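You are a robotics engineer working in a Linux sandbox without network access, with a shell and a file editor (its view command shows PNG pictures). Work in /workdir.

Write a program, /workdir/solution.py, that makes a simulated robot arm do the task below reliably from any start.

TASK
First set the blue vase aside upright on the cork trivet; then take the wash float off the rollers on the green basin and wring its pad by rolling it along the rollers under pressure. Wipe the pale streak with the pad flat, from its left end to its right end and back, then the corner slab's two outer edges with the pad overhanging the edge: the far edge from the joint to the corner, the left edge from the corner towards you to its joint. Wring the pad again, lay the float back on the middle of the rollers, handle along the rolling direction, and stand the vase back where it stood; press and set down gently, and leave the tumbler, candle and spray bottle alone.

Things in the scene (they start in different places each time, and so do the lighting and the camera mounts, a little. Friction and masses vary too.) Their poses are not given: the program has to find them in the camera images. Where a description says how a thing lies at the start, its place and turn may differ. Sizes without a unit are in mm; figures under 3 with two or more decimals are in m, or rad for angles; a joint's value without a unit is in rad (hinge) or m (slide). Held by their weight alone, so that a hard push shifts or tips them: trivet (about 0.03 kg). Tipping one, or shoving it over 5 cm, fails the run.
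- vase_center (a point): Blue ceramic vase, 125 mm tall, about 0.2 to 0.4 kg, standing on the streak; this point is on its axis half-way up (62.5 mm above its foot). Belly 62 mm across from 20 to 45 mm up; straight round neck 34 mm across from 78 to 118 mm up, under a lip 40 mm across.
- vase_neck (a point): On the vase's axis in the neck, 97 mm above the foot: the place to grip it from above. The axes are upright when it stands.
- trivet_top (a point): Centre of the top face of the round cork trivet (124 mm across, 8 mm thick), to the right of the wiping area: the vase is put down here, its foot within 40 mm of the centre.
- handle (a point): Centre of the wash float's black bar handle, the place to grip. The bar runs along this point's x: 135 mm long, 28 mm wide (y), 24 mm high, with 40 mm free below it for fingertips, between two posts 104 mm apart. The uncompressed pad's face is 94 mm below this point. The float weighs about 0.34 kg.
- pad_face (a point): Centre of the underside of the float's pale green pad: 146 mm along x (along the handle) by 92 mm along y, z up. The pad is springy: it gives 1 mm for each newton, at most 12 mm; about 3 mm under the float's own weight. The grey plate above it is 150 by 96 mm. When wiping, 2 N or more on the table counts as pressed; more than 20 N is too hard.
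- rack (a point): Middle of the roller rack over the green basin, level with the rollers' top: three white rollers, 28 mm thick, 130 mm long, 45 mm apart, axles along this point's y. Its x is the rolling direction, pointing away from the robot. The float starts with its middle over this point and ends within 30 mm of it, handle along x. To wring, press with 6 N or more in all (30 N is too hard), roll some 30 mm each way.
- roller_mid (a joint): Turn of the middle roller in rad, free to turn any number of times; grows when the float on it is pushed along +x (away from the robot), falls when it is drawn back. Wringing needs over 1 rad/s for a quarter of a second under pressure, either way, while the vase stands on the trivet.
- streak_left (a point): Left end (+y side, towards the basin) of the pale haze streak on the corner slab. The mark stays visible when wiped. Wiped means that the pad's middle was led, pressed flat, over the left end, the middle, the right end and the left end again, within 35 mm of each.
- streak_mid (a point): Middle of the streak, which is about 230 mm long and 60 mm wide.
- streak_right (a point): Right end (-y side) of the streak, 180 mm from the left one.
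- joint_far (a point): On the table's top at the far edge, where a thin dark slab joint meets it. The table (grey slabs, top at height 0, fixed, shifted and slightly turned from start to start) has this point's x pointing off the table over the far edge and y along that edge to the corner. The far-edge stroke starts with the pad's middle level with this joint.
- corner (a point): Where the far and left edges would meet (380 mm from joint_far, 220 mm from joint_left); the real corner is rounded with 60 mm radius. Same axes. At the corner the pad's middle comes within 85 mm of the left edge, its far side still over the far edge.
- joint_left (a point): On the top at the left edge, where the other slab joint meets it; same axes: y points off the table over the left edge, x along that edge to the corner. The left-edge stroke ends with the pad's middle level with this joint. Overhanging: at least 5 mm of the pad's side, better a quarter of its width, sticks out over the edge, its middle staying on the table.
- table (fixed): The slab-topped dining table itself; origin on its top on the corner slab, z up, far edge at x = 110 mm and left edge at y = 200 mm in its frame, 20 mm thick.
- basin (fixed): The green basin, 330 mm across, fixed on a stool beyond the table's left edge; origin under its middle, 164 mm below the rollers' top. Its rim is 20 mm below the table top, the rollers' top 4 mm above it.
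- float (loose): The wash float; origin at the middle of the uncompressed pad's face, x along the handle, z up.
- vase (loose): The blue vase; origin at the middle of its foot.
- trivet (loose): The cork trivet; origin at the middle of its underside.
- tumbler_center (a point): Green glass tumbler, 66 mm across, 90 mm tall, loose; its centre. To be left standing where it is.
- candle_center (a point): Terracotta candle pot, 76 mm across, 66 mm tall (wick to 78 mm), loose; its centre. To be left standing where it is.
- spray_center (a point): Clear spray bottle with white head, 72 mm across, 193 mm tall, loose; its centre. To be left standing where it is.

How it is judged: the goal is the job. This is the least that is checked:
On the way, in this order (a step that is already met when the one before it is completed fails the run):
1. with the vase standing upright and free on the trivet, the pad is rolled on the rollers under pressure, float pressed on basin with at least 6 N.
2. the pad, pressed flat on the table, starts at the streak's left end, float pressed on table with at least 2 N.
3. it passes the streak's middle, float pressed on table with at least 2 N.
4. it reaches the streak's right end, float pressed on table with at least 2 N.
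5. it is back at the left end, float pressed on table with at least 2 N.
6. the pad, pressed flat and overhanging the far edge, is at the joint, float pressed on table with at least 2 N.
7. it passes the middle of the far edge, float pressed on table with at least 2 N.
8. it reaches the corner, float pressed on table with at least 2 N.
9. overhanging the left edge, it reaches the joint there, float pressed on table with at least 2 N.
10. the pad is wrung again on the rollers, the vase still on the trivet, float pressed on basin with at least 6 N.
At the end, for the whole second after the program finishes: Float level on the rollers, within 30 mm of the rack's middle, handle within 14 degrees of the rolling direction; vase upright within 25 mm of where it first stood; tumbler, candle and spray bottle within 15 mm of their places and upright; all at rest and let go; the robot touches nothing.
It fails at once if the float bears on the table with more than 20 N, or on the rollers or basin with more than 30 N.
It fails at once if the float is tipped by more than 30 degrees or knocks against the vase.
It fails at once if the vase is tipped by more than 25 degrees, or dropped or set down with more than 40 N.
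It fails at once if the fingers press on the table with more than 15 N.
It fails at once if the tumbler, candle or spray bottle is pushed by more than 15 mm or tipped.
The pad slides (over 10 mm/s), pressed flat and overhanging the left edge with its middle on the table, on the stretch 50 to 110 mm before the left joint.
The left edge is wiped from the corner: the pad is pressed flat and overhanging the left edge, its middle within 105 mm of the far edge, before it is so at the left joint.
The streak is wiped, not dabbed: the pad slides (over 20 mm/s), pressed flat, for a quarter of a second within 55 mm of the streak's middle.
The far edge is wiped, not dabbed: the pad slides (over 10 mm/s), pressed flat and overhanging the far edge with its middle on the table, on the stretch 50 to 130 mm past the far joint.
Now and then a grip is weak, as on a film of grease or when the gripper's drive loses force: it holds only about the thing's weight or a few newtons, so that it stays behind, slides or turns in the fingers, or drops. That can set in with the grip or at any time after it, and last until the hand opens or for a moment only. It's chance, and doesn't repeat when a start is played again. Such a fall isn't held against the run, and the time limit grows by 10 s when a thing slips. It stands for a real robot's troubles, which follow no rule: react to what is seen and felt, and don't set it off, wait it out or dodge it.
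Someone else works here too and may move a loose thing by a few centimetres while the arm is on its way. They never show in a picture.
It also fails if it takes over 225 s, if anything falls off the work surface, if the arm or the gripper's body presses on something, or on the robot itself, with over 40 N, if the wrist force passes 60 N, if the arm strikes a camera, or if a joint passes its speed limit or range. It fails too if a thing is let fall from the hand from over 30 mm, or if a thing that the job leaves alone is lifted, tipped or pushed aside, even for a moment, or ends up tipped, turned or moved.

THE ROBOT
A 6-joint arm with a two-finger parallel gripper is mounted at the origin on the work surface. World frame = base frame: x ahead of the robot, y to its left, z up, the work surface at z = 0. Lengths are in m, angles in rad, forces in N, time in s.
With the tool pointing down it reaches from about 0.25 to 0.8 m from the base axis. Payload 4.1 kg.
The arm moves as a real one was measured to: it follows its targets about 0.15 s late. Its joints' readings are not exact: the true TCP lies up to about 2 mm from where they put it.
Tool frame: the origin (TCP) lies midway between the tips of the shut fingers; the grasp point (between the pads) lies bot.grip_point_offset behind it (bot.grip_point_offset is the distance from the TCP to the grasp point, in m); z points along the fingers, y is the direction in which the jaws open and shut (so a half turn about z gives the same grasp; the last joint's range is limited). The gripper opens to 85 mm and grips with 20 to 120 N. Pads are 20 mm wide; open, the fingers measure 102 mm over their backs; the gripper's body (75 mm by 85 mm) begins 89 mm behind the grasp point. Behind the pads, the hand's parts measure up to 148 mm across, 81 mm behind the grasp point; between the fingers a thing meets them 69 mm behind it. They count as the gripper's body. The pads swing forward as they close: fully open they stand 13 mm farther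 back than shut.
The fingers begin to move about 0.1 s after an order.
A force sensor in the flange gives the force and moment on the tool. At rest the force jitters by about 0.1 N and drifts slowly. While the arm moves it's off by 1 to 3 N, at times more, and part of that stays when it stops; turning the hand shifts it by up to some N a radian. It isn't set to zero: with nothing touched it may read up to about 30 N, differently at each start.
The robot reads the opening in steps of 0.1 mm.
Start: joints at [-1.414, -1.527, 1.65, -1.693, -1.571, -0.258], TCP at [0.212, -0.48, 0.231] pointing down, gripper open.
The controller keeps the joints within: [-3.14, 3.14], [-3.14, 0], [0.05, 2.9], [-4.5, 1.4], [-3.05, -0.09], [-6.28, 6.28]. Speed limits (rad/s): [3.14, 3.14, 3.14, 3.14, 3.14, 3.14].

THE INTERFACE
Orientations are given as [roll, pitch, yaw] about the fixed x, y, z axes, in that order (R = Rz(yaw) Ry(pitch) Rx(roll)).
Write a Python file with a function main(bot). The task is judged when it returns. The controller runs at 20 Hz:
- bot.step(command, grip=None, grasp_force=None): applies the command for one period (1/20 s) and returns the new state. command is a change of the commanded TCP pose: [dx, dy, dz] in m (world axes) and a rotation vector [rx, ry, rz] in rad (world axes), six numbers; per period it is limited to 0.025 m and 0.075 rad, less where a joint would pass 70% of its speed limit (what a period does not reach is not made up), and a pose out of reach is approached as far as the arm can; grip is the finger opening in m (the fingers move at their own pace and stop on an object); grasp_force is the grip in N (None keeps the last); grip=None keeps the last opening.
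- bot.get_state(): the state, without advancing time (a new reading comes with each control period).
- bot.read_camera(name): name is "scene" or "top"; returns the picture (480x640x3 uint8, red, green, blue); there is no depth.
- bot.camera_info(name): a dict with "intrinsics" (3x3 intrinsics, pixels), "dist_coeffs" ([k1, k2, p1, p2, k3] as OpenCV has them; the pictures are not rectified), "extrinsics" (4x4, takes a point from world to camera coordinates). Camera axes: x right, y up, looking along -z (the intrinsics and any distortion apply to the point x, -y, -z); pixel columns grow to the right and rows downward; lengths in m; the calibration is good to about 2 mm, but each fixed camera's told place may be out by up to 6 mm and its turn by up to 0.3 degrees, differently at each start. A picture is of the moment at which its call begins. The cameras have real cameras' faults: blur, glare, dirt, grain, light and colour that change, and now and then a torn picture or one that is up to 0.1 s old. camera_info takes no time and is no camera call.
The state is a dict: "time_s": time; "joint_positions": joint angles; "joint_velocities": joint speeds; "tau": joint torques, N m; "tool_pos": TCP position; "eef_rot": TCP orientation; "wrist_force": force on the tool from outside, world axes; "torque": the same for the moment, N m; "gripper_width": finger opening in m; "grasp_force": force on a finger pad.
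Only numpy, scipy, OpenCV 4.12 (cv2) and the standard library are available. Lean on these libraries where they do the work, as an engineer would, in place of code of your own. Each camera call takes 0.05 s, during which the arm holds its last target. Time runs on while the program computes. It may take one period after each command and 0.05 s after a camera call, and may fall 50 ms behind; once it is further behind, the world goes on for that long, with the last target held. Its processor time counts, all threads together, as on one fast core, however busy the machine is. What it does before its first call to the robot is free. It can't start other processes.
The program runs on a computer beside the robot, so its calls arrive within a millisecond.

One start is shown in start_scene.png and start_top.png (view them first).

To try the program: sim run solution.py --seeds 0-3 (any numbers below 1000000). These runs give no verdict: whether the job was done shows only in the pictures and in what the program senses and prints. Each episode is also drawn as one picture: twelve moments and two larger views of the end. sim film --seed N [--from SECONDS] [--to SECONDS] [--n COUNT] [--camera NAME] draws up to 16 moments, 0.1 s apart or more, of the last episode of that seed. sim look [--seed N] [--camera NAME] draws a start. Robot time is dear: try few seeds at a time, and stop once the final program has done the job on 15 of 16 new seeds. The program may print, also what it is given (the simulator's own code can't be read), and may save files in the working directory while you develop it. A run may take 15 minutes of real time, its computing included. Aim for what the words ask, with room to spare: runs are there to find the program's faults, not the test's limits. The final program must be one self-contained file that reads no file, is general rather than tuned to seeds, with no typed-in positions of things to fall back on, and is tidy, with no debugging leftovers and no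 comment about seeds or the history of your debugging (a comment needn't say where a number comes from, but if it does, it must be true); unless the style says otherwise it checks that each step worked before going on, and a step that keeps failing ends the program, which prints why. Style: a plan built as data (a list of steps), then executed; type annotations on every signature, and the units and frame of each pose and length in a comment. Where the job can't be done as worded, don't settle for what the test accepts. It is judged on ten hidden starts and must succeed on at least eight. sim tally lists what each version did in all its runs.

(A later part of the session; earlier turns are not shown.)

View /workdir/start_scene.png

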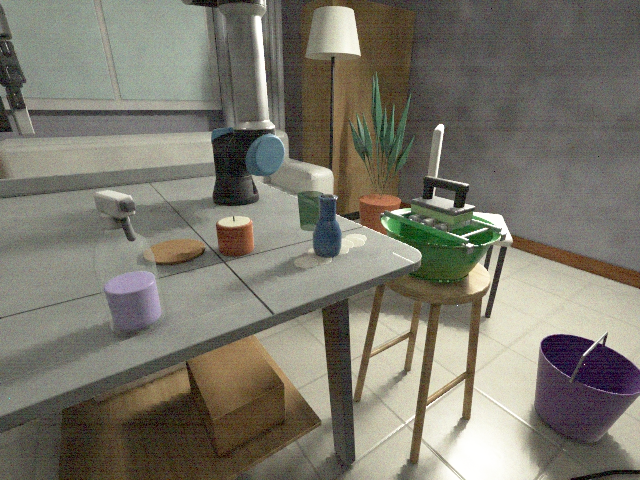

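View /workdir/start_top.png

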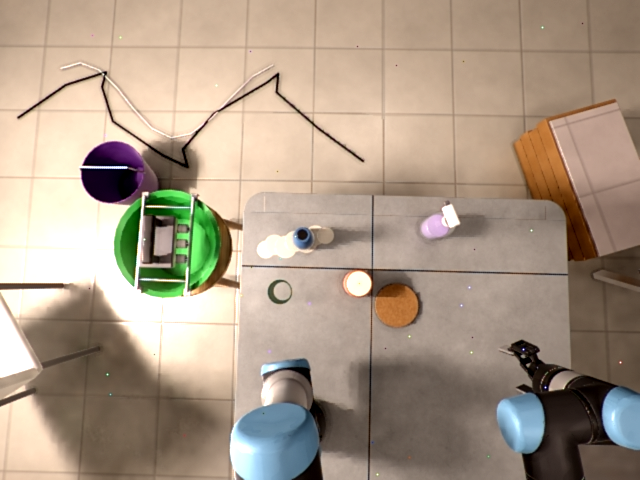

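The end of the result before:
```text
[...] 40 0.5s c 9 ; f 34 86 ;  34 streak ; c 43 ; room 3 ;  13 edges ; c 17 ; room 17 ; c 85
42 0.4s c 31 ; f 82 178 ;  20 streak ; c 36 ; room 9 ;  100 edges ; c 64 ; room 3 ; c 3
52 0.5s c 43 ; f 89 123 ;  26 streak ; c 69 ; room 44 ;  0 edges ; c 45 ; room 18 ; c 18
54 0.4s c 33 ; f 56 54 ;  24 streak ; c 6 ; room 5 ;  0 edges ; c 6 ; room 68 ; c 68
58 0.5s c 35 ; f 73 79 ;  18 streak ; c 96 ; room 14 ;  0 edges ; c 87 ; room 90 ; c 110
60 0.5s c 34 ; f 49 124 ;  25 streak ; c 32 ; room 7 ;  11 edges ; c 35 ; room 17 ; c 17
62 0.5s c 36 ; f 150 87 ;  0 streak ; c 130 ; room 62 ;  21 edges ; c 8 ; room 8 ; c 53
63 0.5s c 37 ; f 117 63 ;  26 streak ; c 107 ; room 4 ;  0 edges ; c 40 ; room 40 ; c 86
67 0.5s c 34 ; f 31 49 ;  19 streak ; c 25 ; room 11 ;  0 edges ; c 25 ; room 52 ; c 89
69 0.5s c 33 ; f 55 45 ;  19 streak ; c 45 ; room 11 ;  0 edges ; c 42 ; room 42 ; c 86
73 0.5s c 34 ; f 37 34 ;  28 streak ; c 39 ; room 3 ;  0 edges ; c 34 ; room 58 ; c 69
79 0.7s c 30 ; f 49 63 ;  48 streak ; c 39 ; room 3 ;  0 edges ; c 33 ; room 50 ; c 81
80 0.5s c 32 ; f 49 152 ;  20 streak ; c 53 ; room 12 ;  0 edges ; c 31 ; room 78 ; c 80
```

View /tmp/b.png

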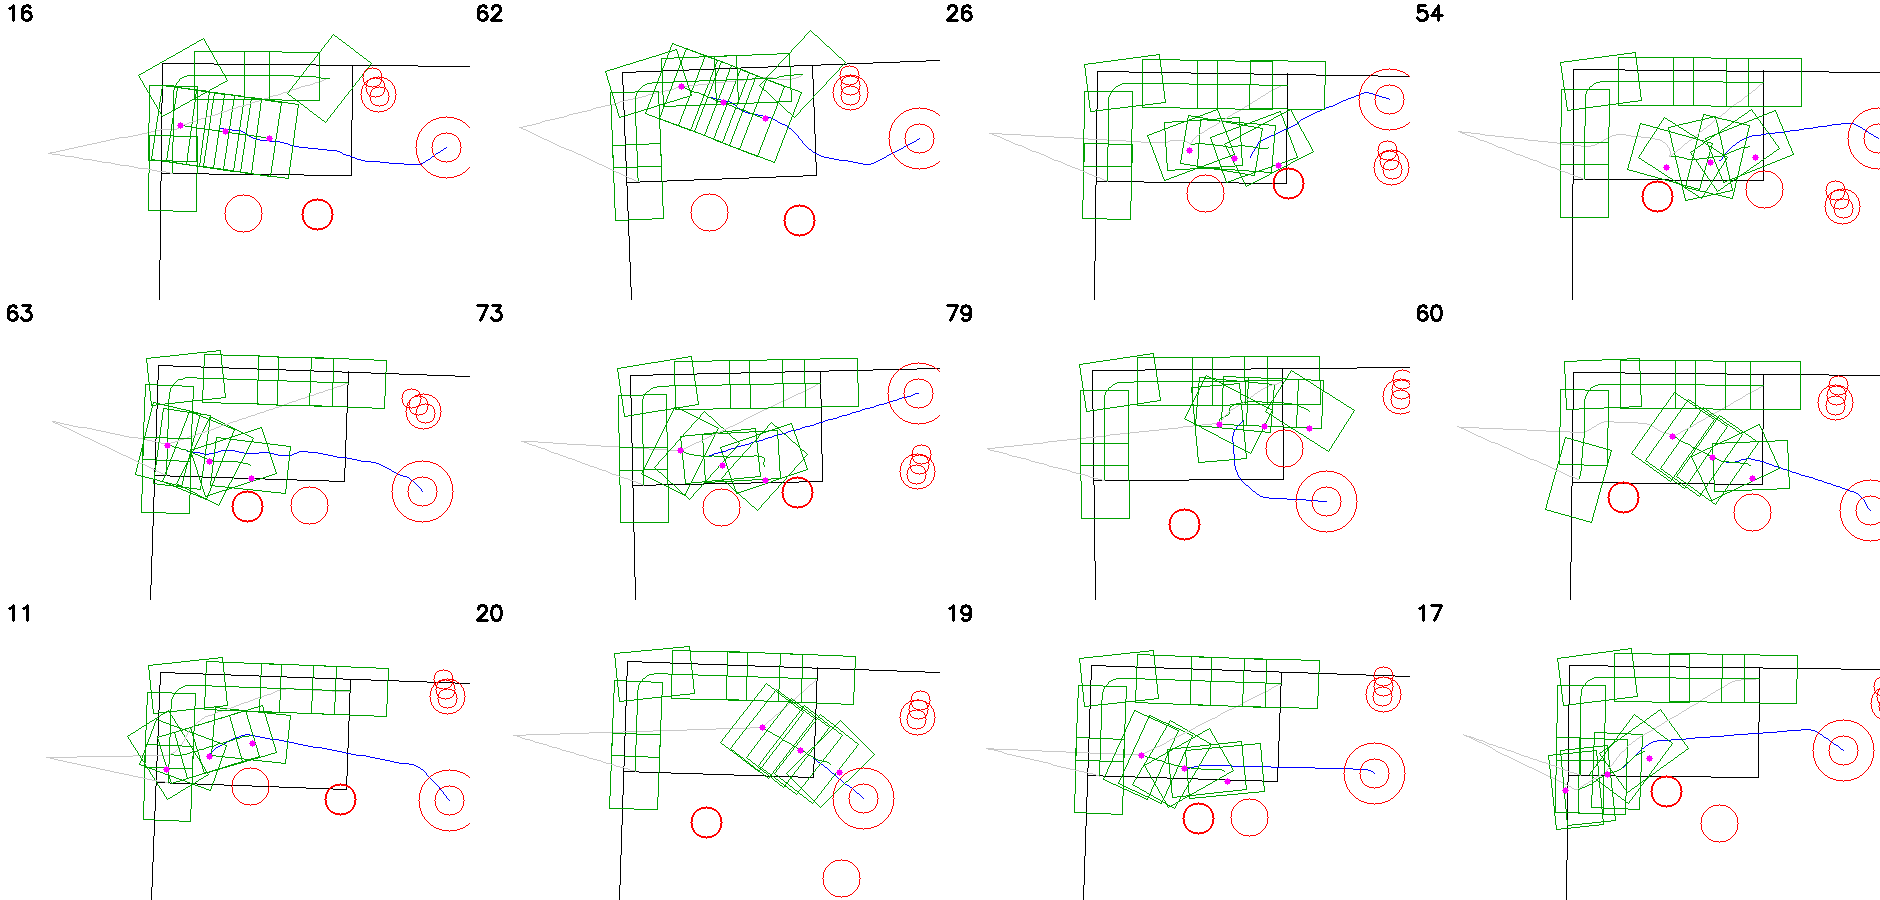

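```bash
cd /workdir; cat > /tmp/v.py <<'E'
import sys;sys.path.insert(0,'/workdir/dev')
from off import *
R=pickle.load(open('/tmp/R.pk','rb'))
def run(i):
    Q=R[i][0];V=[replace(v,camera=c) for v,c in zip(views(i),R[i][4])];T=Q['table'];c=np.r_[to_world(T,[-.15,-.21,0]),T[3]];o=[]
    for h in(.12,.05,.025):
        W=[replace(v,half_contrast=h) for v in V];r=[]
        for n in('spray','candle','tumbler'):
            a=search(W,MODELS[n],c,(.25,.4,0));b=search(W,MODELS[n],c,(.25,.4,0),1,[a]+[Q[m] for m in ROUND if m!=n and not(i==42 and m=='spray')])
            s=[sum(v.scores(MODELS[n],refine(W,n,p)) for v in W) for p in(a,b)]
            r.append((s[0]-s[1],apart(a,Q[n])))
        o.append(r)
    return o
O=np.array(Pool(4).map(run,range(84)))
for k,h in enumerate((.12,.05,.025)):
    for j,n in enumerate(('spray','candle','tumbler')):
        m=O[:,k,j,0];print(h,n,'least margins',[(int(i),round(float(m[i]),2)) for i in np.argsort(m)[:5]],'differs',np.where(O[:,k,j,1]>.02)[0])
E
export OMP_NUM_THREADS=1 OPENBLAS_NUM_THREADS=1; python3 /tmp/v.py
```

```text
0.12 spray least margins [(42, 0.04), (50, 0.07), (18, 0.08), (43, 0.08), (4, 0.14)] differs []
0.12 candle least margins [(31, -0.1), (48, 0.38), (49, 0.41), (37, 0.42), (59, 0.43)] differs [31]
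0.12 tumbler least margins [(52, 0.28), (50, 0.3), (68, 0.35), (78, 0.35), (42, 0.36)] differs []
0.05 spray least margins [(42, 0.03), (50, 0.13), (18, 0.13), (43, 0.14), (4, 0.24)] differs [42]
0.05 candle least margins [(31, -0.07), (49, 0.43), (59, 0.47), (38, 0.49), (48, 0.5)] differs [31]
0.05 tumbler least margins [(52, 0.46), (50, 0.47), (68, 0.54), (1, 0.54), (78, 0.55)] differs []
0.025 spray least margins [(42, 0.12), (18, 0.16), (43, 0.16), (50, 0.2), (40, 0.36)] differs [42]
0.025 candle least margins [(10, -0.23), (48, -0.21), (59, -0.13), (31, -0.01), (49, 0.4)] differs [10 31 48 59]
0.025 tumbler least margins [(50, 0.59), (52, 0.59), (78, 0.69), (68, 0.69), (58, 0.69)] differs []
```

```bash
cd /workdir; PYTHONPATH=dev python3 - <<'E'
import ed
from ed import R
def between(a,b,new):
    s=ed.s;i=s.index(a);j=s.index(b,i);R(s[i:j],new)
between('def find_all','@dataclass(frozen=True)\nclass Landmark','''def total_score(views: Sequence[View], model: Model, pose: Array) -> float:
    """The match at a pose, summed over the views."""
    return float(sum(view.scores(model, pose) for view in views))


def find_all(views: Sequence[View], slack: int) -> dict[str, Array]:
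    """Poses of the table, the rack and the loose things, each sought wherever it can stand."""

    def find(name: str, centre: Array, reach: Sequence[float], taken: Sequence[Array] = ()) -> Array:
        return refine(views, name, search(views, MODELS[name], centre, reach, slack, taken))

    def by_table(x: float, y: float, z: float) -> Array:  # [m], table frame
        return np.append(to_world(table, [x, y, z]), table[3])

    def find_round(name: str, taken: Sequence[Array]) -> Array:
        table_top = by_table(FAR_EDGE - 0.26, LEFT_EDGE - 0.41, 0), (0.25, 0.40, 0)
        if name != "spray":
            return find(name, *table_top, taken)
        places: list[Array] = []  # the liquid is faint, so the head decides between these
        for _ in range(3):
            places.append(find(name, *table_top, [*taken, *places]))
        return max((place + yaw * YAW for place in places for yaw in span(np.pi, np.pi / 18)),
                   key=lambda pose: total_score(views, [*MODELS[name], *SPRAY_HEAD], pose))

    table = find("table", 0.55 * X, (0.15, 0.18, 0.12))  # within the arm's reach, ahead of it
    rack = find("rack", by_table(0, LEFT_EDGE + 0.24, ROLLER_TOP), (0.18, 0.10, 0.40))
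    poses = {"table": table, "rack": rack,
             "float": find("float", rack - FLOAT_WEIGHT / PAD_STIFFNESS * Z, (0.04, 0.04, 0.20)),
             **{name: find_round(name, []) for name in ROUND}}
    taken: list[Array] = []  # where two things claim one place, the better match keeps it
    for name in sorted(ROUND, key=lambda name: -total_score(views, MODELS[name], poses[name])):
        if any(apart(poses[name], other) < LEAST_APART for other in taken):
            poses[name] = find_round(name, taken)
        taken.append(poses[name])
    return poses


''')
E
export OMP_NUM_THREADS=1 OPENBLAS_NUM_THREADS=1; cd dev; cp /tmp/R.pk /tmp/R0.pk; python3 off.py | grep -E '!|^\(|^(31|42) '; python3 - <<'E'
from off import *
A=pickle.load(open('/tmp/R0.pk','rb'));B=pickle.load(open('/tmp/R.pk','rb'))
for i,(a,b) in enumerate(zip(A,B)):
    for n in LOOSE:
        if apart(a[0][n],b[0][n])>.005 or abs(a[0][n][3]-b[0][n][3])>.25: print(i,n,a[0][n].round(3),b[0][n].round(3))
E
cd ..; sim run dev/wrap.py --seeds 116,118,139,149
```

```text
(2.7269158363342285, 0.3184521198272705)
1 tabl 0.59 0.34 !13 | rack 0.43 0.22 | floa 0.67 0.56 | vase 0.51 0.56 | triv 0.68 0.47 | tumb 0.40 0.42 | cand 0.58 0.52 | spra 0.33 0.36 | stre 0.42 0.33
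18 tabl 0.57 0.32 | rack 0.42 0.26 | floa 0.57 0.52 | vase 0.67 0.49 | triv 0.62 0.51 | tumb 0.41 0.44 | cand 0.36 0.53 | spra 0.06 0.35 !16 | stre 0.34 0.43
27 tabl 0.52 0.38 | rack 0.44 0.26 | floa 0.53 0.57 !14 | vase 0.71 0.61 | triv 0.57 0.49 | tumb 0.48 0.50 | cand 0.40 0.46 | spra 0.24 0.35 | stre 0.32 0.44
29 tabl 0.56 0.37 | rack 0.48 0.24 | floa 0.52 0.55 | vase 0.66 0.54 | triv 0.59 0.52 !14 | tumb 0.42 0.38 | cand 0.49 0.53 | spra 0.30 0.33 | stre 0.25 0.27
31 tabl 0.63 0.40 | rack 0.51 0.25 | floa 0.72 0.56 | vase 0.73 0.52 | triv 0.65 0.53 | tumb 0.40 0.45 | cand 0.45 0.09 | spra 0.22 0.37 | stre 0.50 0.40
42 tabl 0.41 0.24 | rack 0.39 0.23 | floa 0.52 0.56 | vase 0.65 0.47 | triv 0.56 0.48 | tumb 0.32 0.41 | cand 0.48 0.44 | spra 0.16 0.16 | stre 0.19 0.15
42 spray [ 0.423  0.198  0.    -0.283] [ 0.405 -0.396  0.     0.154]
seed 116: ran (135.46 s, 7.36 s of it while the program computed)
  peaks (forces smoothed over 0.04 s; joint_speed as a share of its limit): {'wrist_N': 7.06, 'joint_speed': 0.38}
  printed:
       0.0 s  survey the scene
       7.3 s  set the vase on the trivet
      33.1 s  the vase stands 2 mm from its place
      33.1 s  wring the pad
      54.0 s  pressed with 9.7 N at the start, 9.8 N at the end
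      54.0 s  find the streak
      54.0 s  wipe the streak
      54.0 s  the path passes within 24 mm of the ends and middle of the streak
      71.2 s  pressed with 7.8 N at the start, 7.1 N at the end
      71.2 s  wipe the far and left edges
      71.2 s  the path passes within 12 mm of the ends and middle of the edges
      88.7 s  pressed with 7.0 N at the start, 6.9 N at the end
      88.7 s  wring the pad again
     100.1 s  pressed with 9.4 N at the start, 10.1 N at the end
     100.1 s  lay the float on the rollers
     108.8 s  the float stands 2 mm from its place
     108.8 s  stand the vase where it stood
     133.4 s  the vase stands 3 mm from its place
     133.4 s  done
    /workdir/data/r_1799226770253.pk moved {'vase': 2.9, 'trivet': 0.0, 'tumbler': 0.7, 'candle': 0.0, 'spray': 1.6, 'float': 6.0}
seed 118: ran (132.79 s, 7.54 s of it while the program computed)
  peaks (forces smoothed over 0.04 s; joint_speed as a share of its limit): {'wrist_N': 7.54, 'joint_speed': 0.37}; upsets: ['trivet was moved 15 mm at 20.5 s']
  printed:
       0.0 s  survey the scene
       7.5 s  set the vase on the trivet
      22.6 s  the trivet has been moved by 16 mm
      32.4 s  the vase stands 2 mm from its place
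      32.4 s  wring the pad
      54.0 s  pressed with 9.6 N at the start, 9.6 N at the end
      54.0 s  find the streak
      54.0 s  wipe the streak
      54.0 s  the path passes within 26 mm of the ends and middle of the streak
      70.2 s  pressed with 7.3 N at the start, 8.0 N at the end
      70.2 s  wipe the far and left edges
      70.2 s  the path passes within 0 mm of the ends and middle of the edges
      87.8 s  pressed with 8.4 N at the start, 7.5 N at the end
      87.8 s  wring the pad again
      99.7 s  pressed with 11.0 N at the start, 10.3 N at the end
      99.7 s  lay the float on the rollers
     108.5 s  the float stands 2 mm from its place
     108.5 s  stand the vase where it stood
     130.8 s  the vase stands 3 mm from its place
     130.8 s  done
    /workdir/data/r_1799226772210.pk moved {'vase': 3.1, 'trivet': 15.5, 'tumbler': 0.5, 'candle': 0.0, 'spray': 0.0, 'float': 7.1}
seed 139: ran (134.3 s, 7.7 s of it while the program computed)
  peaks (forces smoothed over 0.04 s; joint_speed as a share of its limit): {'wrist_N': 7.13, 'joint_speed': 0.37}
  printed:
       0.0 s  survey the scene
       7.4 s  set the vase on the trivet
      32.3 s  the vase stands 8 mm from its place
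      32.3 s  wring the pad
      53.3 s  pressed with 9.4 N at the start, 9.6 N at the end
      53.3 s  find the streak
      53.3 s  wipe the streak
      53.3 s  the path passes within 26 mm of the ends and middle of the streak
      69.6 s  pressed with 7.8 N at the start, 8.5 N at the end
      69.6 s  wipe the far and left edges
      69.6 s  the path passes within 0 mm of the ends and middle of the edges
      87.8 s  pressed with 7.4 N at the start, 7.4 N at the end
      87.8 s  wring the pad again
      99.7 s  pressed with 9.5 N at the start, 9.1 N at the end
      99.7 s  lay the float on the rollers
     108.5 s  the float stands 3 mm from its place
     108.5 s  stand the vase where it stood
     132.3 s  the vase stands 5 mm from its place
     132.3 s  done
    /workdir/data/r_1799226768018.pk moved {'vase': 4.7, 'trivet': 0.6, 'tumbler': 0.0, 'candle': 0.0, 'spray': 0.0, 'float': 7.8}
seed 149: ran (132.8 s, 7.7 s of it while the program computed)
  peaks (forces smoothed over 0.04 s; joint_speed as a share of its limit): {'wrist_N': 8.39, 'joint_speed': 0.37}; upsets: ['trivet was moved 23 mm at 21.5 s']
  printed:
       0.0 s  survey the scene
       7.5 s  set the vase on the trivet
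      23.2 s  the trivet has been moved by 24 mm
      33.3 s  the vase stands 3 mm from its place
      33.3 s  wring the pad
      54.2 s  pressed with 9.4 N at the start, 7.7 N at the end
      54.2 s  find the streak
      54.2 s  wipe the streak
      54.2 s  the path passes within 29 mm of the ends and middle of the streak
      70.5 s  pressed with 7.6 N at the start, 6.7 N at the end
      70.5 s  wipe the far and left edges
      70.5 s  the path passes within 0 mm of the ends and middle of the edges
      88.5 s  pressed with 8.4 N at the start, 6.3 N at the end
      88.5 s  wring the pad again
     100.0 s  pressed with 9.0 N at the start, 9.3 N at the end
     100.0 s  lay the float on the rollers
     108.3 s  the float stands 1 mm from its place
     108.3 s  stand the vase where it stood
     130.8 s  the vase stands 3 mm from its place
     130.8 s  done
    /workdir/data/r_1799226759595.pk moved {'vase': 2.6, 'trivet': 23.7, 'tumbler': 0.0, 'candle': 0.5, 'spray': 0.3, 'float': 1.1}
seed 116 drawn, picture: /workdir/pics/film_106_116.png
seed 118 drawn, picture: /workdir/pics/film_106_118.png
seed 139 drawn, picture: /workdir/pics/film_106_139.png
seed 149 drawn, picture: /workdir/pics/film_106_149.png
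4 run
```

```bash
cd /workdir; cat > dev/chk.py <<'E'
from rl import *
cols=[]
for a in sys.argv[1:]:
    D=load(a);sh=D['shots'];ins=[s for s in sh if s['by']=='inspect'];st=D['poses']['streak'];P=[s for s in sh if s['by']=='find_streak'][0]['poses']
    it=[(MODELS['streak'],st,(255,0,0))]+[(MODELS[n],P[n],(0,0,255)) for n in('tumbler','candle')]
    def enh(im): 
        lo=np.percentile(im,25);return np.clip((im.astype(float)-lo*.8)*255/(255-lo*.8),0,255).astype(np.uint8)
    c=[s for s in sh if s['by']=='check_grip' and s['held']=='vase'];off=(.097-.0188)*Z
    cols.append(np.vstack([enh(crop(V(D,ins[0]),st[:3],60,it,440)),enh(crop(V(D,ins[1]),st[:3],70,it,440)),np.hstack([crop(V(D,s),s['tcp'][:3]-off[:3]+[0,0,.07],45,[(MODELS['vase'],s['tcp']-off,(255,0,0))],440)[:,110:330] for s in (c[0],c[-1])])]))
cv2.imwrite('/tmp/a.png',np.hstack(cols))
E
export OMP_NUM_THREADS=1 OPENBLAS_NUM_THREADS=1; cd dev; python3 chk.py 6770253 6772210 6768018 6759595; python3 recal.py -4
```

View /tmp/a.png

```text
6759595 
   vase at [0.57, -0.39] [0.5 3. ] 0.80 | [2. 2.] 0.60 | [1.5 2. ] 0.70 |
   float at [0.5, 0.4] [5. 2.] 0.63 | [ 0.5 -0.5] 0.61 | [0.5 0. ] 0.62 |
   vase at [0.47, 0.03] [-1.  -1.5] 0.74 | [-2. -2.] 0.60 | [-1.5 -2. ] 0.67 |
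6768018 
   vase at [0.4, -0.34] [0.5 4.5] 0.76 | [-9.  2.] 0.25 | [-0.5  2. ] 0.49 |
   float at [0.54, 0.39] [-1.5 -2.5] 0.69 | [ 1. -4.] 0.56 | [-0.5 -3. ] 0.62 |
   vase at [0.48, 0.12] [-4.  -2.5] 0.71 | [  4.5 -10. ] 0.55 | [-4. -3.] 0.61 |
6770253 
   vase at [0.53, -0.39] [-0.5  3. ] 0.60 | [1. 3.] 0.61 | [0. 3.] 0.60 |
   float at [0.5, 0.4] [ 0.5 -1. ] 0.34 | [-1.  -1.5] 0.55 | [-0.5 -1. ] 0.44 |
   vase at [0.5, 0.04] [-3. -2.] 0.40 | [-4.5  0.5] 0.53 | [-2.5 -1.5] 0.47 |
6772210 
   vase at [0.58, -0.38] [-1.   2.5] 0.72 | [3.  2.5] 0.53 | [1.  2.5] 0.61 |
   float at [0.5, 0.39] [-2. -2.] 0.51 | [ 1.5 -5. ] 0.57 | [-1.5 -2. ] 0.53 |
   vase at [0.46, -0.06] [-2.5 -1. ] 0.66 | [-2. -2.] 0.48 | [-3.  -1.5] 0.57 |
```

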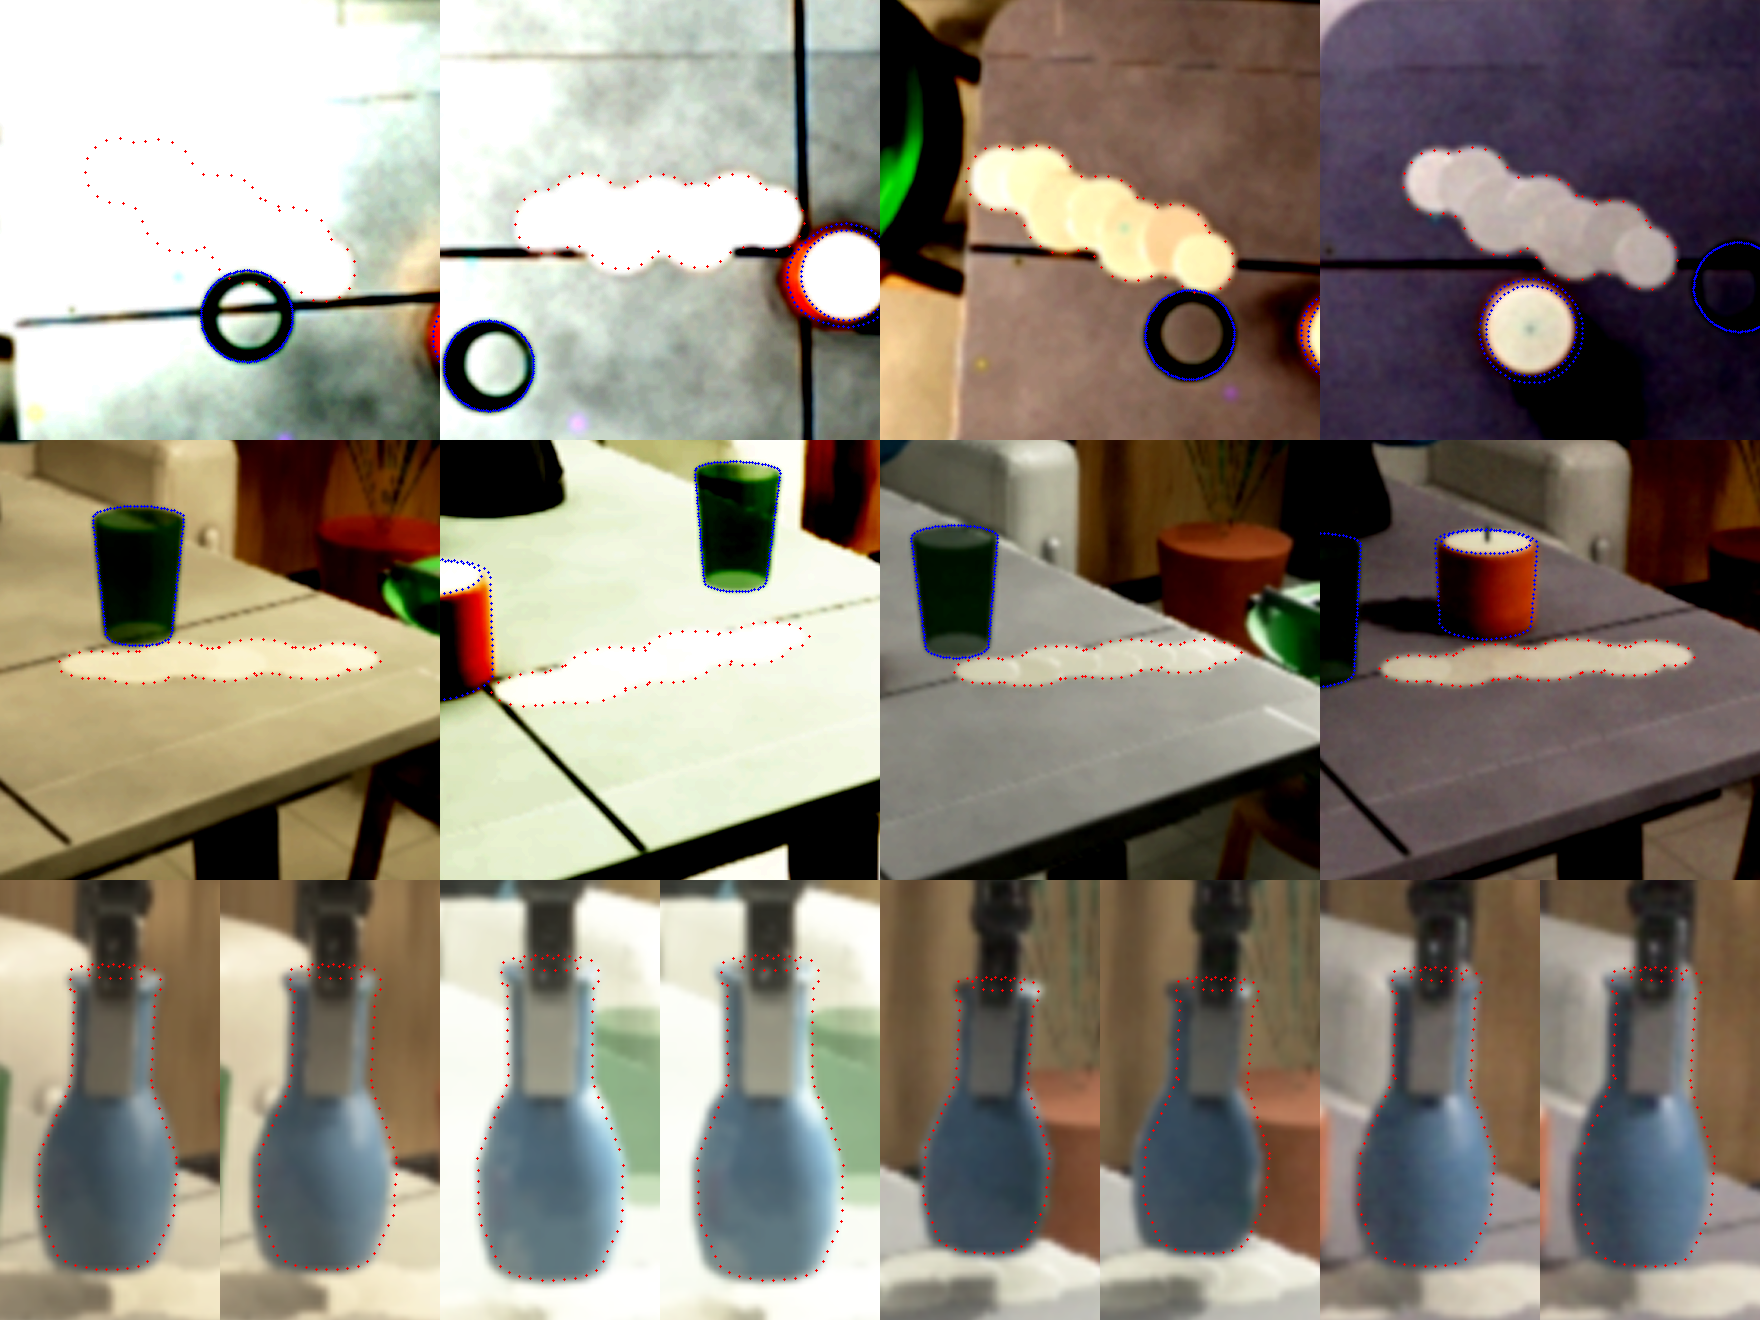

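```bash
cd /workdir; cat > dev/inject.py <<'E'
import sys;sys.path.insert(0,'/workdir/dev');sys.path.insert(0,'/workdir')
import numpy as np, wrap, solution as S
def make(faults):
    # fault: (step title, calling function, seconds into it, duration or None for until opened)
    def main(bot):
        todo=list(faults);st=dict(title='',t=0,on=None,fake=None);r0=S.Job.report;J=[]
        def rep(s,t):
            J[:]=[s]
            if any(t==p.title for p in S.PLAN): st.update(title=t,t=0)
            r0(s,t)
        S.Job.report=rep
        class B:
            grip_point_offset=bot.grip_point_offset;camera_info=staticmethod(bot.camera_info);get_state=staticmethod(bot.get_state);read_camera=staticmethod(bot.read_camera)
            def step(s,c,**k):
                names=[sys._getframe(i).f_code.co_name for i in range(2,6)]
                if todo and st['on'] is None and st['title']==todo[0][0] and 'follow' in names and names[names.index('follow')+1:][:1]==[todo[0][1]]:
                    st['t']+=.05
                    if st['t']>=todo[0][2]:
                        f=todo.pop(0);x=bot.get_state();st.update(on=f[3] or 1e9,fake=(x['gripper_width'],x['grasp_force']),t=0);print('INJECT',x['time_s'],f)
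                        k=dict(grip=.0415 if J[0].held=='vase' else .0295)
                elif st['on'] is not None:
                    st['on']-=.05
                    if 'grip' in k:
                        if k['grip']>(.042 if J[0].held=='vase' else .03): st['on']=None
                        else: k={}
                    elif st['on']<=0: k=dict(grip=0.)
                    if st['on'] is not None and st['on']<-.3: st['on']=None
                x=dict(bot.step(c,**k))
                if st['on'] is not None: x['gripper_width'],x['grasp_force']=st['fake']
                return x
        try: wrap.main(B())
        finally: S.Job.report=r0
    return main
E
mk(){ printf "import sys;sys.path.insert(0,'/workdir/dev')\nimport inject\nmain=inject.make($2)\n" > dev/$1.py; }
mk iA "[('set the vase on the trivet','follow_watchfully',1.0,None),('wipe the far and left edges','rub',2.0,None)]"
mk iB "[('wring the pad','rub',0.6,None),('wipe the far and left edges','follow_watchfully',0.9,0.15),('stand the vase where it stood','follow_watchfully',0.65,None)]"
sim run dev/iA.py --seeds 1 > /tmp/A.txt; sim run dev/iB.py --seeds 2 > /tmp/B.txt; cat /tmp/A.txt /tmp/B.txt
```

```text
seed 1: ran (116.17 s, 7.97 s of it while the program computed)
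  peaks (forces smoothed over 0.04 s; joint_speed as a share of its limit): {'wrist_N': 6.84, 'joint_speed': 0.38}
  printed:
       0.0 s  survey the scene
       7.3 s  set the vase on the trivet
    INJECT 19.7167 ('set the vase on the trivet', 'follow_watchfully', 1.0, None)
      20.3 s  try 1 failed: the vase has slipped
      49.5 s  the vase stands 2 mm from its place
      49.5 s  wring the pad
      70.3 s  pressed with 10.5 N at the start, 9.8 N at the end
      70.3 s  find the streak
      70.3 s  wipe the streak
      70.3 s  the path passes within 0 mm of the ends and middle of the streak
      86.7 s  pressed with 7.5 N at the start, 6.6 N at the end
      86.7 s  wipe the far and left edges
      86.7 s  the path passes within 0 mm of the ends and middle of the edges
    INJECT 95.9167 ('wipe the far and left edges', 'rub', 2.0, None)
     104.6 s  pressed with 7.3 N at the start, 0.5 N at the end
     104.6 s  try 1 failed: the pad was not pressed on hard enough
     112.2 s  try 2 failed: the float is not seen standing
     112.2 s  try 3 failed: the float is not seen standing
     112.2 s  try 4 failed: the float is not seen standing
     112.2 s  STOPPED: could not wipe the far and left edges in 4 tries, for the reasons above
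    /workdir/data/r_1799226965195.pk moved {'vase': 362.7, 'trivet': 1.1, 'tumbler': 0.5, 'candle': 0.5, 'spray': 1.6, 'float': 233.8}
seed 1 drawn, picture: /workdir/pics/film_107_1.png
1 run
seed 2: stopped at 200.18 s: the program stopped with an error, or used up its computing time (200.18 s, 8.88 s of it while the program computed)
  peaks (forces smoothed over 0.04 s; joint_speed as a share of its limit): {'wrist_N': 8.81, 'joint_speed': 0.4}; upsets: ['trivet was moved 19 mm at 20.6 s']
  printed:
    Traceback (most recent call last):
      File "/workdir/dev/inject.py", line 31, in main
        try: wrap.main(B())
             ~~~~~~~~~^^^^^
      File "/workdir/dev/wrap.py", line 21, in main
        pickle.dump(dict(log=np.array(b.log),shots=shots,ev=ev,cams={'top':vars(j.top),'scene':vars(j.scene)},info={n:bot.camera_info(n) for n in('top','scene')},poses=j.poses,clear=j.clear_match),open(name,'wb'))
        ~~~~~~~~~~~^^^^^^^^^^^^^^^^^^^^^^^^^^^^^^^^^^^^^^^^^^^^^^^^^^^^^^^^^^^^^^^^^^^^^^^^^^^^^^^^^^^^^^^^^^^^^^^^^^^^^^^^^^^^^^^^^^^^^^^^^^^^^^^^^^^^^^^^^^^^^^^^^^^^^^^^^^^^^^^^^^^^^^^^^^^^^^^^^^^^^^^^^^^^^^^^^^
    OSError: [Errno 27] File too large
       0.0 s  survey the scene
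       7.4 s  set the vase on the trivet
      22.2 s  the trivet has been moved by 20 mm
      32.1 s  the vase stands 8 mm from its place
      32.1 s  wring the pad
    INJECT 48.5333 ('wring the pad', 'rub', 0.6, None)
      52.8 s  try 1 failed: the float has slipped
      82.4 s  pressed with 8.7 N at the start, 9.6 N at the end
      82.4 s  find the streak
      82.4 s  wipe the streak
      82.4 s  the path passes within 2 mm of the ends and middle of the streak
      90.5 s  try 1 failed: the pad bears 5.2 N where -0.3 N were expected
     106.1 s  the path passes within 2 mm of the ends and middle of the streak
     120.5 s  pressed with 8.1 N at the start, 7.7 N at the end
     120.5 s  wipe the far and left edges
     120.5 s  the path passes within 0 mm of the ends and middle of the edges
    INJECT 121.75 ('wipe the far and left edges', 'follow_watchfully', 0.9, 0.15)
     122.3 s  try 1 failed: the float has slipped
     138.5 s  the path passes within 0 mm of the ends and middle of the edges
     156.0 s  pressed with 7.9 N at the start, 5.6 N at the end
     156.0 s  wring the pad again
     168.6 s  pressed with 8.8 N at the start, 8.7 N at the end
     168.6 s  lay the float on the rollers
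     177.0 s  the float stands 3 mm from its place
     177.0 s  stand the vase where it stood
    INJECT 187.3333 ('stand the vase where it stood', 'follow_watchfully', 0.65, None)
     187.9 s  try 1 failed: the vase has slipped
     198.7 s  try 2 failed: the vase is not seen standing
     198.7 s  try 3 failed: the vase is not seen standing
     198.7 s  try 4 failed: the vase is not seen standing
     198.7 s  STOPPED: could not stand the vase where it stood in 4 tries, for the reasons above
    /workdir/data/r_1799227184710.pk moved {'vase': 216.0, 'trivet': 17.8, 'tumbler': 0.5, 'candle': 0.0, 'spray': 0.5, 'float': 1.6}
seed 2 drawn, picture: /workdir/pics/film_108_2.png
1 run
```

```bash
cd /workdir; sim film --seed 1 --from 95.5 --to 108 --n 12 --camera scene; sim film --seed 2 --from 187 --to 194 --n 12 --camera scene; sim film --seed 2 --from 83 --to 91 --n 8 --camera scene; rm data/r_1799227184710.pk
```

```text
picture: /workdir/pics/part_2_1.png
picture: /workdir/pics/part_3_2.png
picture: /workdir/pics/part_4_2.png
```

View /workdir/pics/part_2_1.png

View /workdir/pics/part_3_2.png

View /workdir/pics/part_4_2.png

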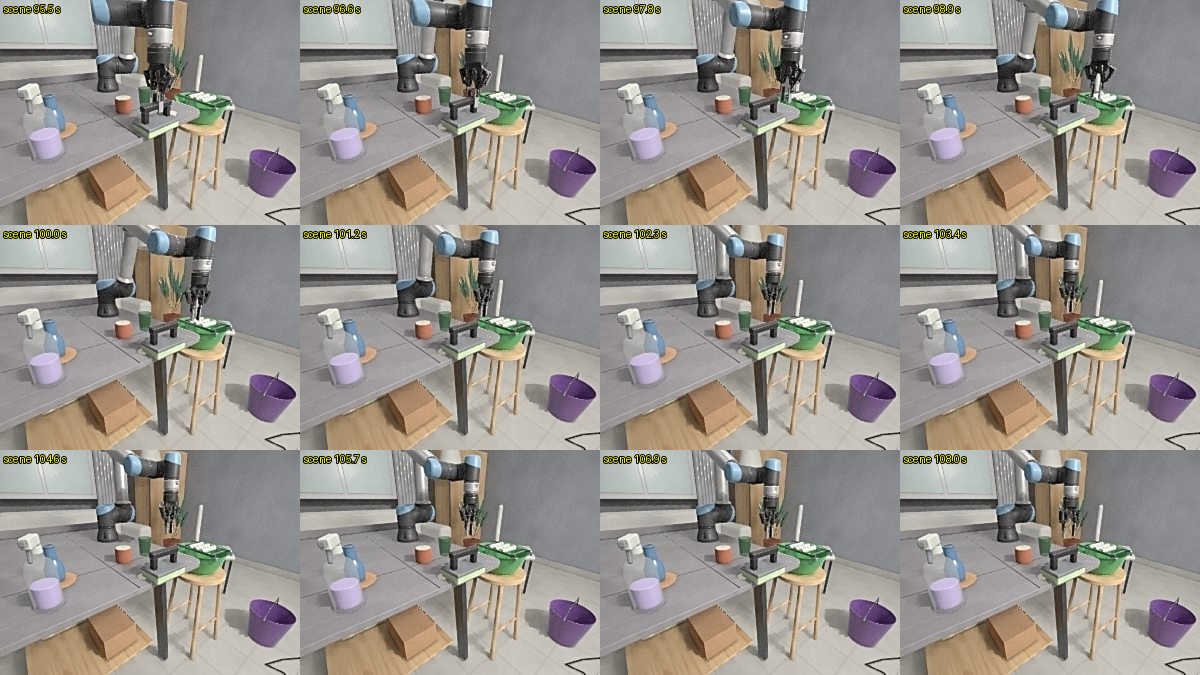

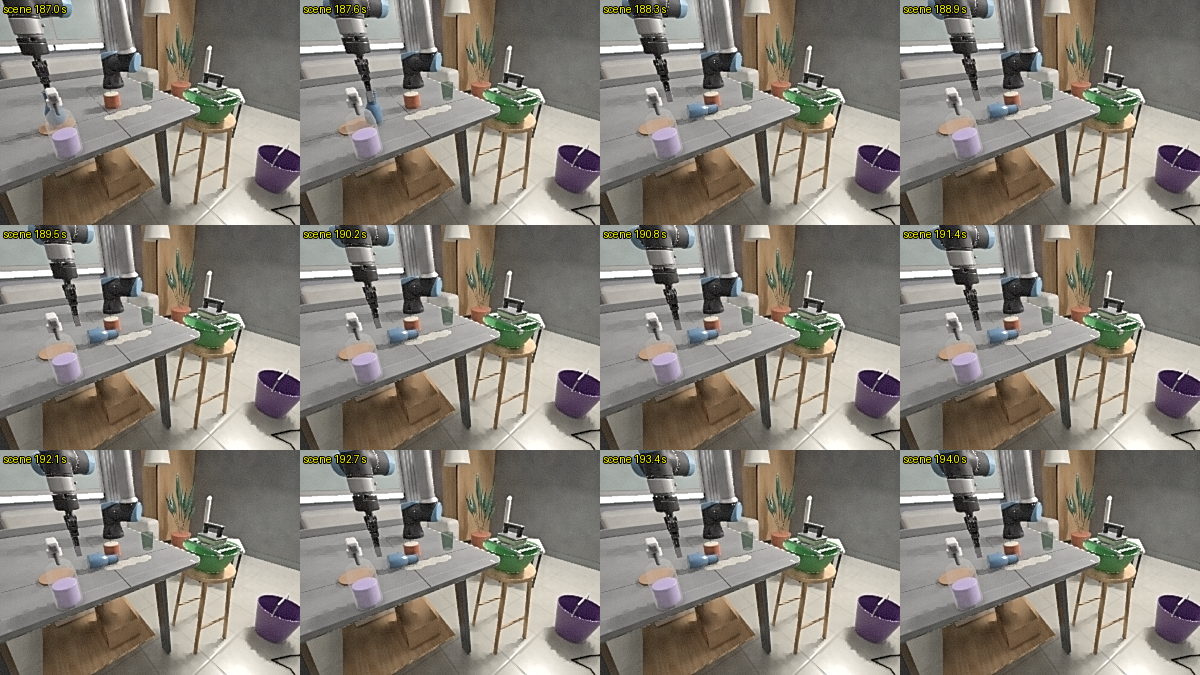

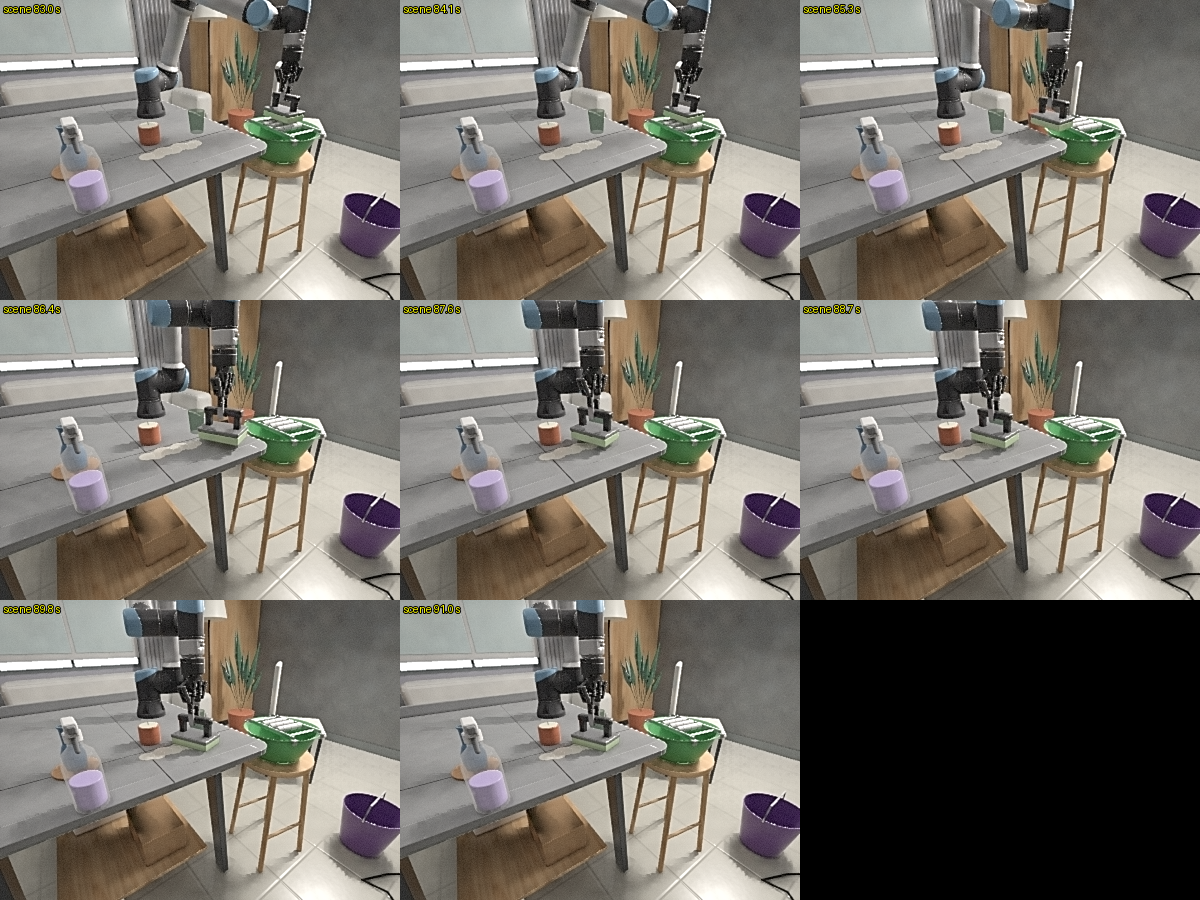

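```bash
cd /workdir; PYTHONPATH=dev python3 - <<'E'
import ed
from ed import R
def between(a,b,new):
    s=ed.s;i=s.index(a);j=s.index(b,i);R(s[i:j],new)
R('''    speed: float  # at which it is carried [m/s]
''','''    speed: float  # at which it is carried [m/s]
    hover: float  # z of its origin when it is carried [m]; low, so that a slip does no harm
''')
R("40.0, 0.13)","40.0, 0.11, 0.017)");R("80.0, 0.18)","80.0, 0.18, 0.022)")
R('''CARRY_HEIGHTS = (0.022, 0.115)  # of a carried thing's origin [m]: low, or else over the others''','''HIGH_HOVER = 0.115  # z [m] of a carried thing's origin if it has to pass over the others''')
R("CARRY_HEIGHTS[0] + self.tcp_offset","GRIPS[self.held].hover + self.tcp_offset")
R('''Take the held thing to hang above a goal pose. It stays low, so that a slip does no
        harm, unless there is no way round the other things."""
        name, offset = self.held, self.tcp_offset(self.held)''','''Take the held thing to hang above a goal pose: round the other things, or else over them."""
        name, grip, offset = self.held, GRIPS[self.held], self.tcp_offset(self.held)''')
R("for height in CARRY_HEIGHTS:","for height in (grip.hover, HIGH_HOVER):")
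R('''        if height == CARRY_HEIGHTS[0]:
            self.follow_watchfully(path + offset)''','''        if height == grip.hover:
            self.follow_watchfully(path + offset, grip.speed,
                                   (-np.inf, max(0.6 * self.held_weight, 1.4)))''')
R("self.arm.follow(path + offset, GRIPS[name].speed)","self.arm.follow(path + offset, grip.speed)")
between("    def follow_watchfully","    def touch_down",'''    def follow_watchfully(self, path: Array, speed: float, leeway: tuple[float, float]) -> None:
        """Follow TCP poses at `speed` [m/s], stopping to check the grip if it feels wrong or if the
        wrist's z reading changes by more than the `leeway` (down, up) [N]. The float is first
        brought over something that it can rest on."""

        def must_stop() -> bool:
            state = self.arm.state
            steady = leeway[0] < np.mean(self.arm.recent_lift) - loaded < leeway[1]
            return (not steady or self.grip_is_off()) and (
                self.held == "vase" or self.can_rest("float", state["tool_pos"])
                or state["gripper_width"] < EMPTY_WIDTH)

        for _ in range(4):
            loaded = np.mean(self.arm.recent_lift)
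            if not self.arm.follow(path, speed, must_stop):
                return
            self.check_grip()
            reached = np.linalg.norm((path - self.arm.target) * [1, 1, 1, 0.1], axis=1).argmin()
            path = path[min(reached + 1, len(path) - 1):]
        raise StepFailed("the load on the wrist keeps changing")

''')
between("        first = self.arm.force()[2] - free\n","    def wringing_strokes",'''        first = self.arm.force()[2] - free
        if first < force - 2.5:
            raise StepFailed(f"the pad takes no more than {first:.1f} N")
        for stroke in strokes:
            self.follow_watchfully(stroke + np.outer(height - stroke[:, 2], Z), speed, (-2.5, 3.0))
        last = self.arm.force()[2]
        self.lift()
        last -= self.arm.force()[2]
        self.report(f"pressed with {first:.1f} N at the start, {last:.1f} N at the end")
        if last < force - 2.8:
            raise StepFailed("the pad did not stay pressed")

''')
between('''        """A vase pose, turned so''','''        clearance = room(poses, self.hand''','''        """A vase pose, turned so that the open hand has room. By choice the jaws close along the
        way between its home and the trivet: if it slips, it then stays upright between them."""
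        way = self.vase_home - self.poses["trivet"]
        turns = span(np.pi / 2, np.pi / 24)
        poses = np.append(pose[:3], np.arctan2(way[1], way[0]) - np.pi / 2) + np.outer(turns, YAW)
''')
R("np.minimum(clearance, 0.03) - 0.002 * np.abs(turns)","np.minimum(clearance, 0.025) - 0.008 * np.abs(turns)")
between("    def locate","        pose[2] = self.rest_height",'''    def locate(self, views: Sequence[View], name: str, reach: float = 0.06,
               turn: float = 0.4) -> Optional[Array]:
        """A loose thing's pose within `reach` [m] and `turn` [rad] of its last one, from the views
        that show it."""
        model = MODELS[name]
        pose = search(views, model, self.poses[name], (reach, reach, 0 if name in ROUND else turn))
''')
R("self.locate(views, name, 0.06)","self.locate(views, name)")
R('''            pose = self.locate(self.free_views, name, 0.12 if name == wanted else 0.06)
''','''            pose = self.locate(self.free_views, name)
            if pose is None and name == wanted:
                pose = self.locate(self.free_views, name, 0.18, np.pi / 2)
''')
E
sed -n '/def locate/,/def glance/p' solution.py
sed -i "s/img=(np.exp(v.image)-19.5).astype(np.uint8)/img=cv2.imencode('.jpg',(np.exp(v.image)-19.5).astype(np.uint8),[1,97,7,0x111111])[1]/; s/by=sys._getframe(1).f_code.co_name/by=sys._getframe(1).f_code.co_name,by2=sys._getframe(2).f_code.co_name/" dev/wrap.py
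sed -i "s/    D=pickle.load(open(f,'rb'));D\['C'\]={}/&\n    for s in D['shots']:\n        if s['img'].ndim<3: s['img']=cv2.imdecode(s['img'],1)/" dev/rl.py
sed -i "s/    print(name,'moved'/    print('stops',[round(s['t']) for s in shots if s['by2']=='follow_watchfully'])\n&/" dev/wrap.py
python3 - <<'E'
s=open('/workdir/dev/inject.py').read()
s=s.replace("range(2,6)","range(2,7)").replace("names[names.index('follow')+1:][:1]==[todo[0][1]]","names[names.index('follow')+1:][:2]==['follow_watchfully',todo[0][1]]")
open('/workdir/dev/inject.py','w').write(s)
E
mk(){ printf "import sys;sys.path.insert(0,'/workdir/dev')\nimport inject\nmain=inject.make($2)\n" > dev/$1.py; }
mk iA "[('wipe the streak','rub',1.5,None),('wipe the far and left edges','rub',2.0,None),('stand the vase where it stood','carry',0.75,None)]"
sim run dev/iA.py --seeds 2
```

```text
    def locate(self, views: Sequence[View], name: str, reach: float = 0.06,
               turn: float = 0.4) -> Optional[Array]:
        """A loose thing's pose within `reach` [m] and `turn` [rad] of its last one, from the views
        that show it."""
        model = MODELS[name]
        pose = search(views, model, self.poses[name], (reach, reach, 0 if name in ROUND else turn))
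        pose[2] = self.rest_height(name, pose)
        fits = [(view, view.scores(model, refine([view], name, pose))) for view in views]
        showing = [view for (view, score), clear in zip(fits, self.clear_match[name])
                   if score > max(0.6 * clear, FAIR_MATCH)]
        return refine(showing, name, pose) if showing else None

    def glance(self) -> list[str]:
seed 2: ran (136.49 s, 14.39 s of it while the program computed)
  peaks (forces smoothed over 0.04 s; joint_speed as a share of its limit): {'wrist_N': 6.47, 'joint_speed': 0.4}; upsets: ['trivet was moved 19 mm at 19.0 s']
  printed:
       0.0 s  survey the scene
       7.3 s  set the vase on the trivet
      20.9 s  the trivet has been moved by 20 mm
      29.2 s  the vase stands 5 mm from its place
      29.2 s  wring the pad
      50.7 s  pressed with 10.3 N at the start, 9.3 N at the end
      50.7 s  find the streak
      50.7 s  wipe the streak
      50.7 s  the path passes within 2 mm of the ends and middle of the streak
    INJECT 61.4417 ('wipe the streak', 'rub', 1.5, None)
      69.0 s  try 1 failed: the float has slipped
      85.7 s  the path passes within 4 mm of the ends and middle of the streak
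     100.2 s  pressed with 7.6 N at the start, 8.4 N at the end
     100.2 s  wipe the far and left edges
     100.2 s  the path passes within 0 mm of the ends and middle of the edges
    INJECT 109.625 ('wipe the far and left edges', 'rub', 2.0, None)
     118.6 s  try 1 failed: the float has slipped
     126.3 s  try 2 failed: the float is not seen standing
     126.3 s  try 3 failed: the float is not seen standing
     126.3 s  try 4 failed: the float is not seen standing
     126.3 s  STOPPED: could not wipe the far and left edges in 4 tries, for the reasons above
    stops [62, 110]
    /workdir/data/r_1799227445216.pk moved {'vase': 300.8, 'trivet': 17.7, 'tumbler': 0.0, 'candle': 0.0, 'spray': 0.0, 'float': 262.9}
seed 2 drawn, picture: /workdir/pics/film_109_2.png
1 run
```

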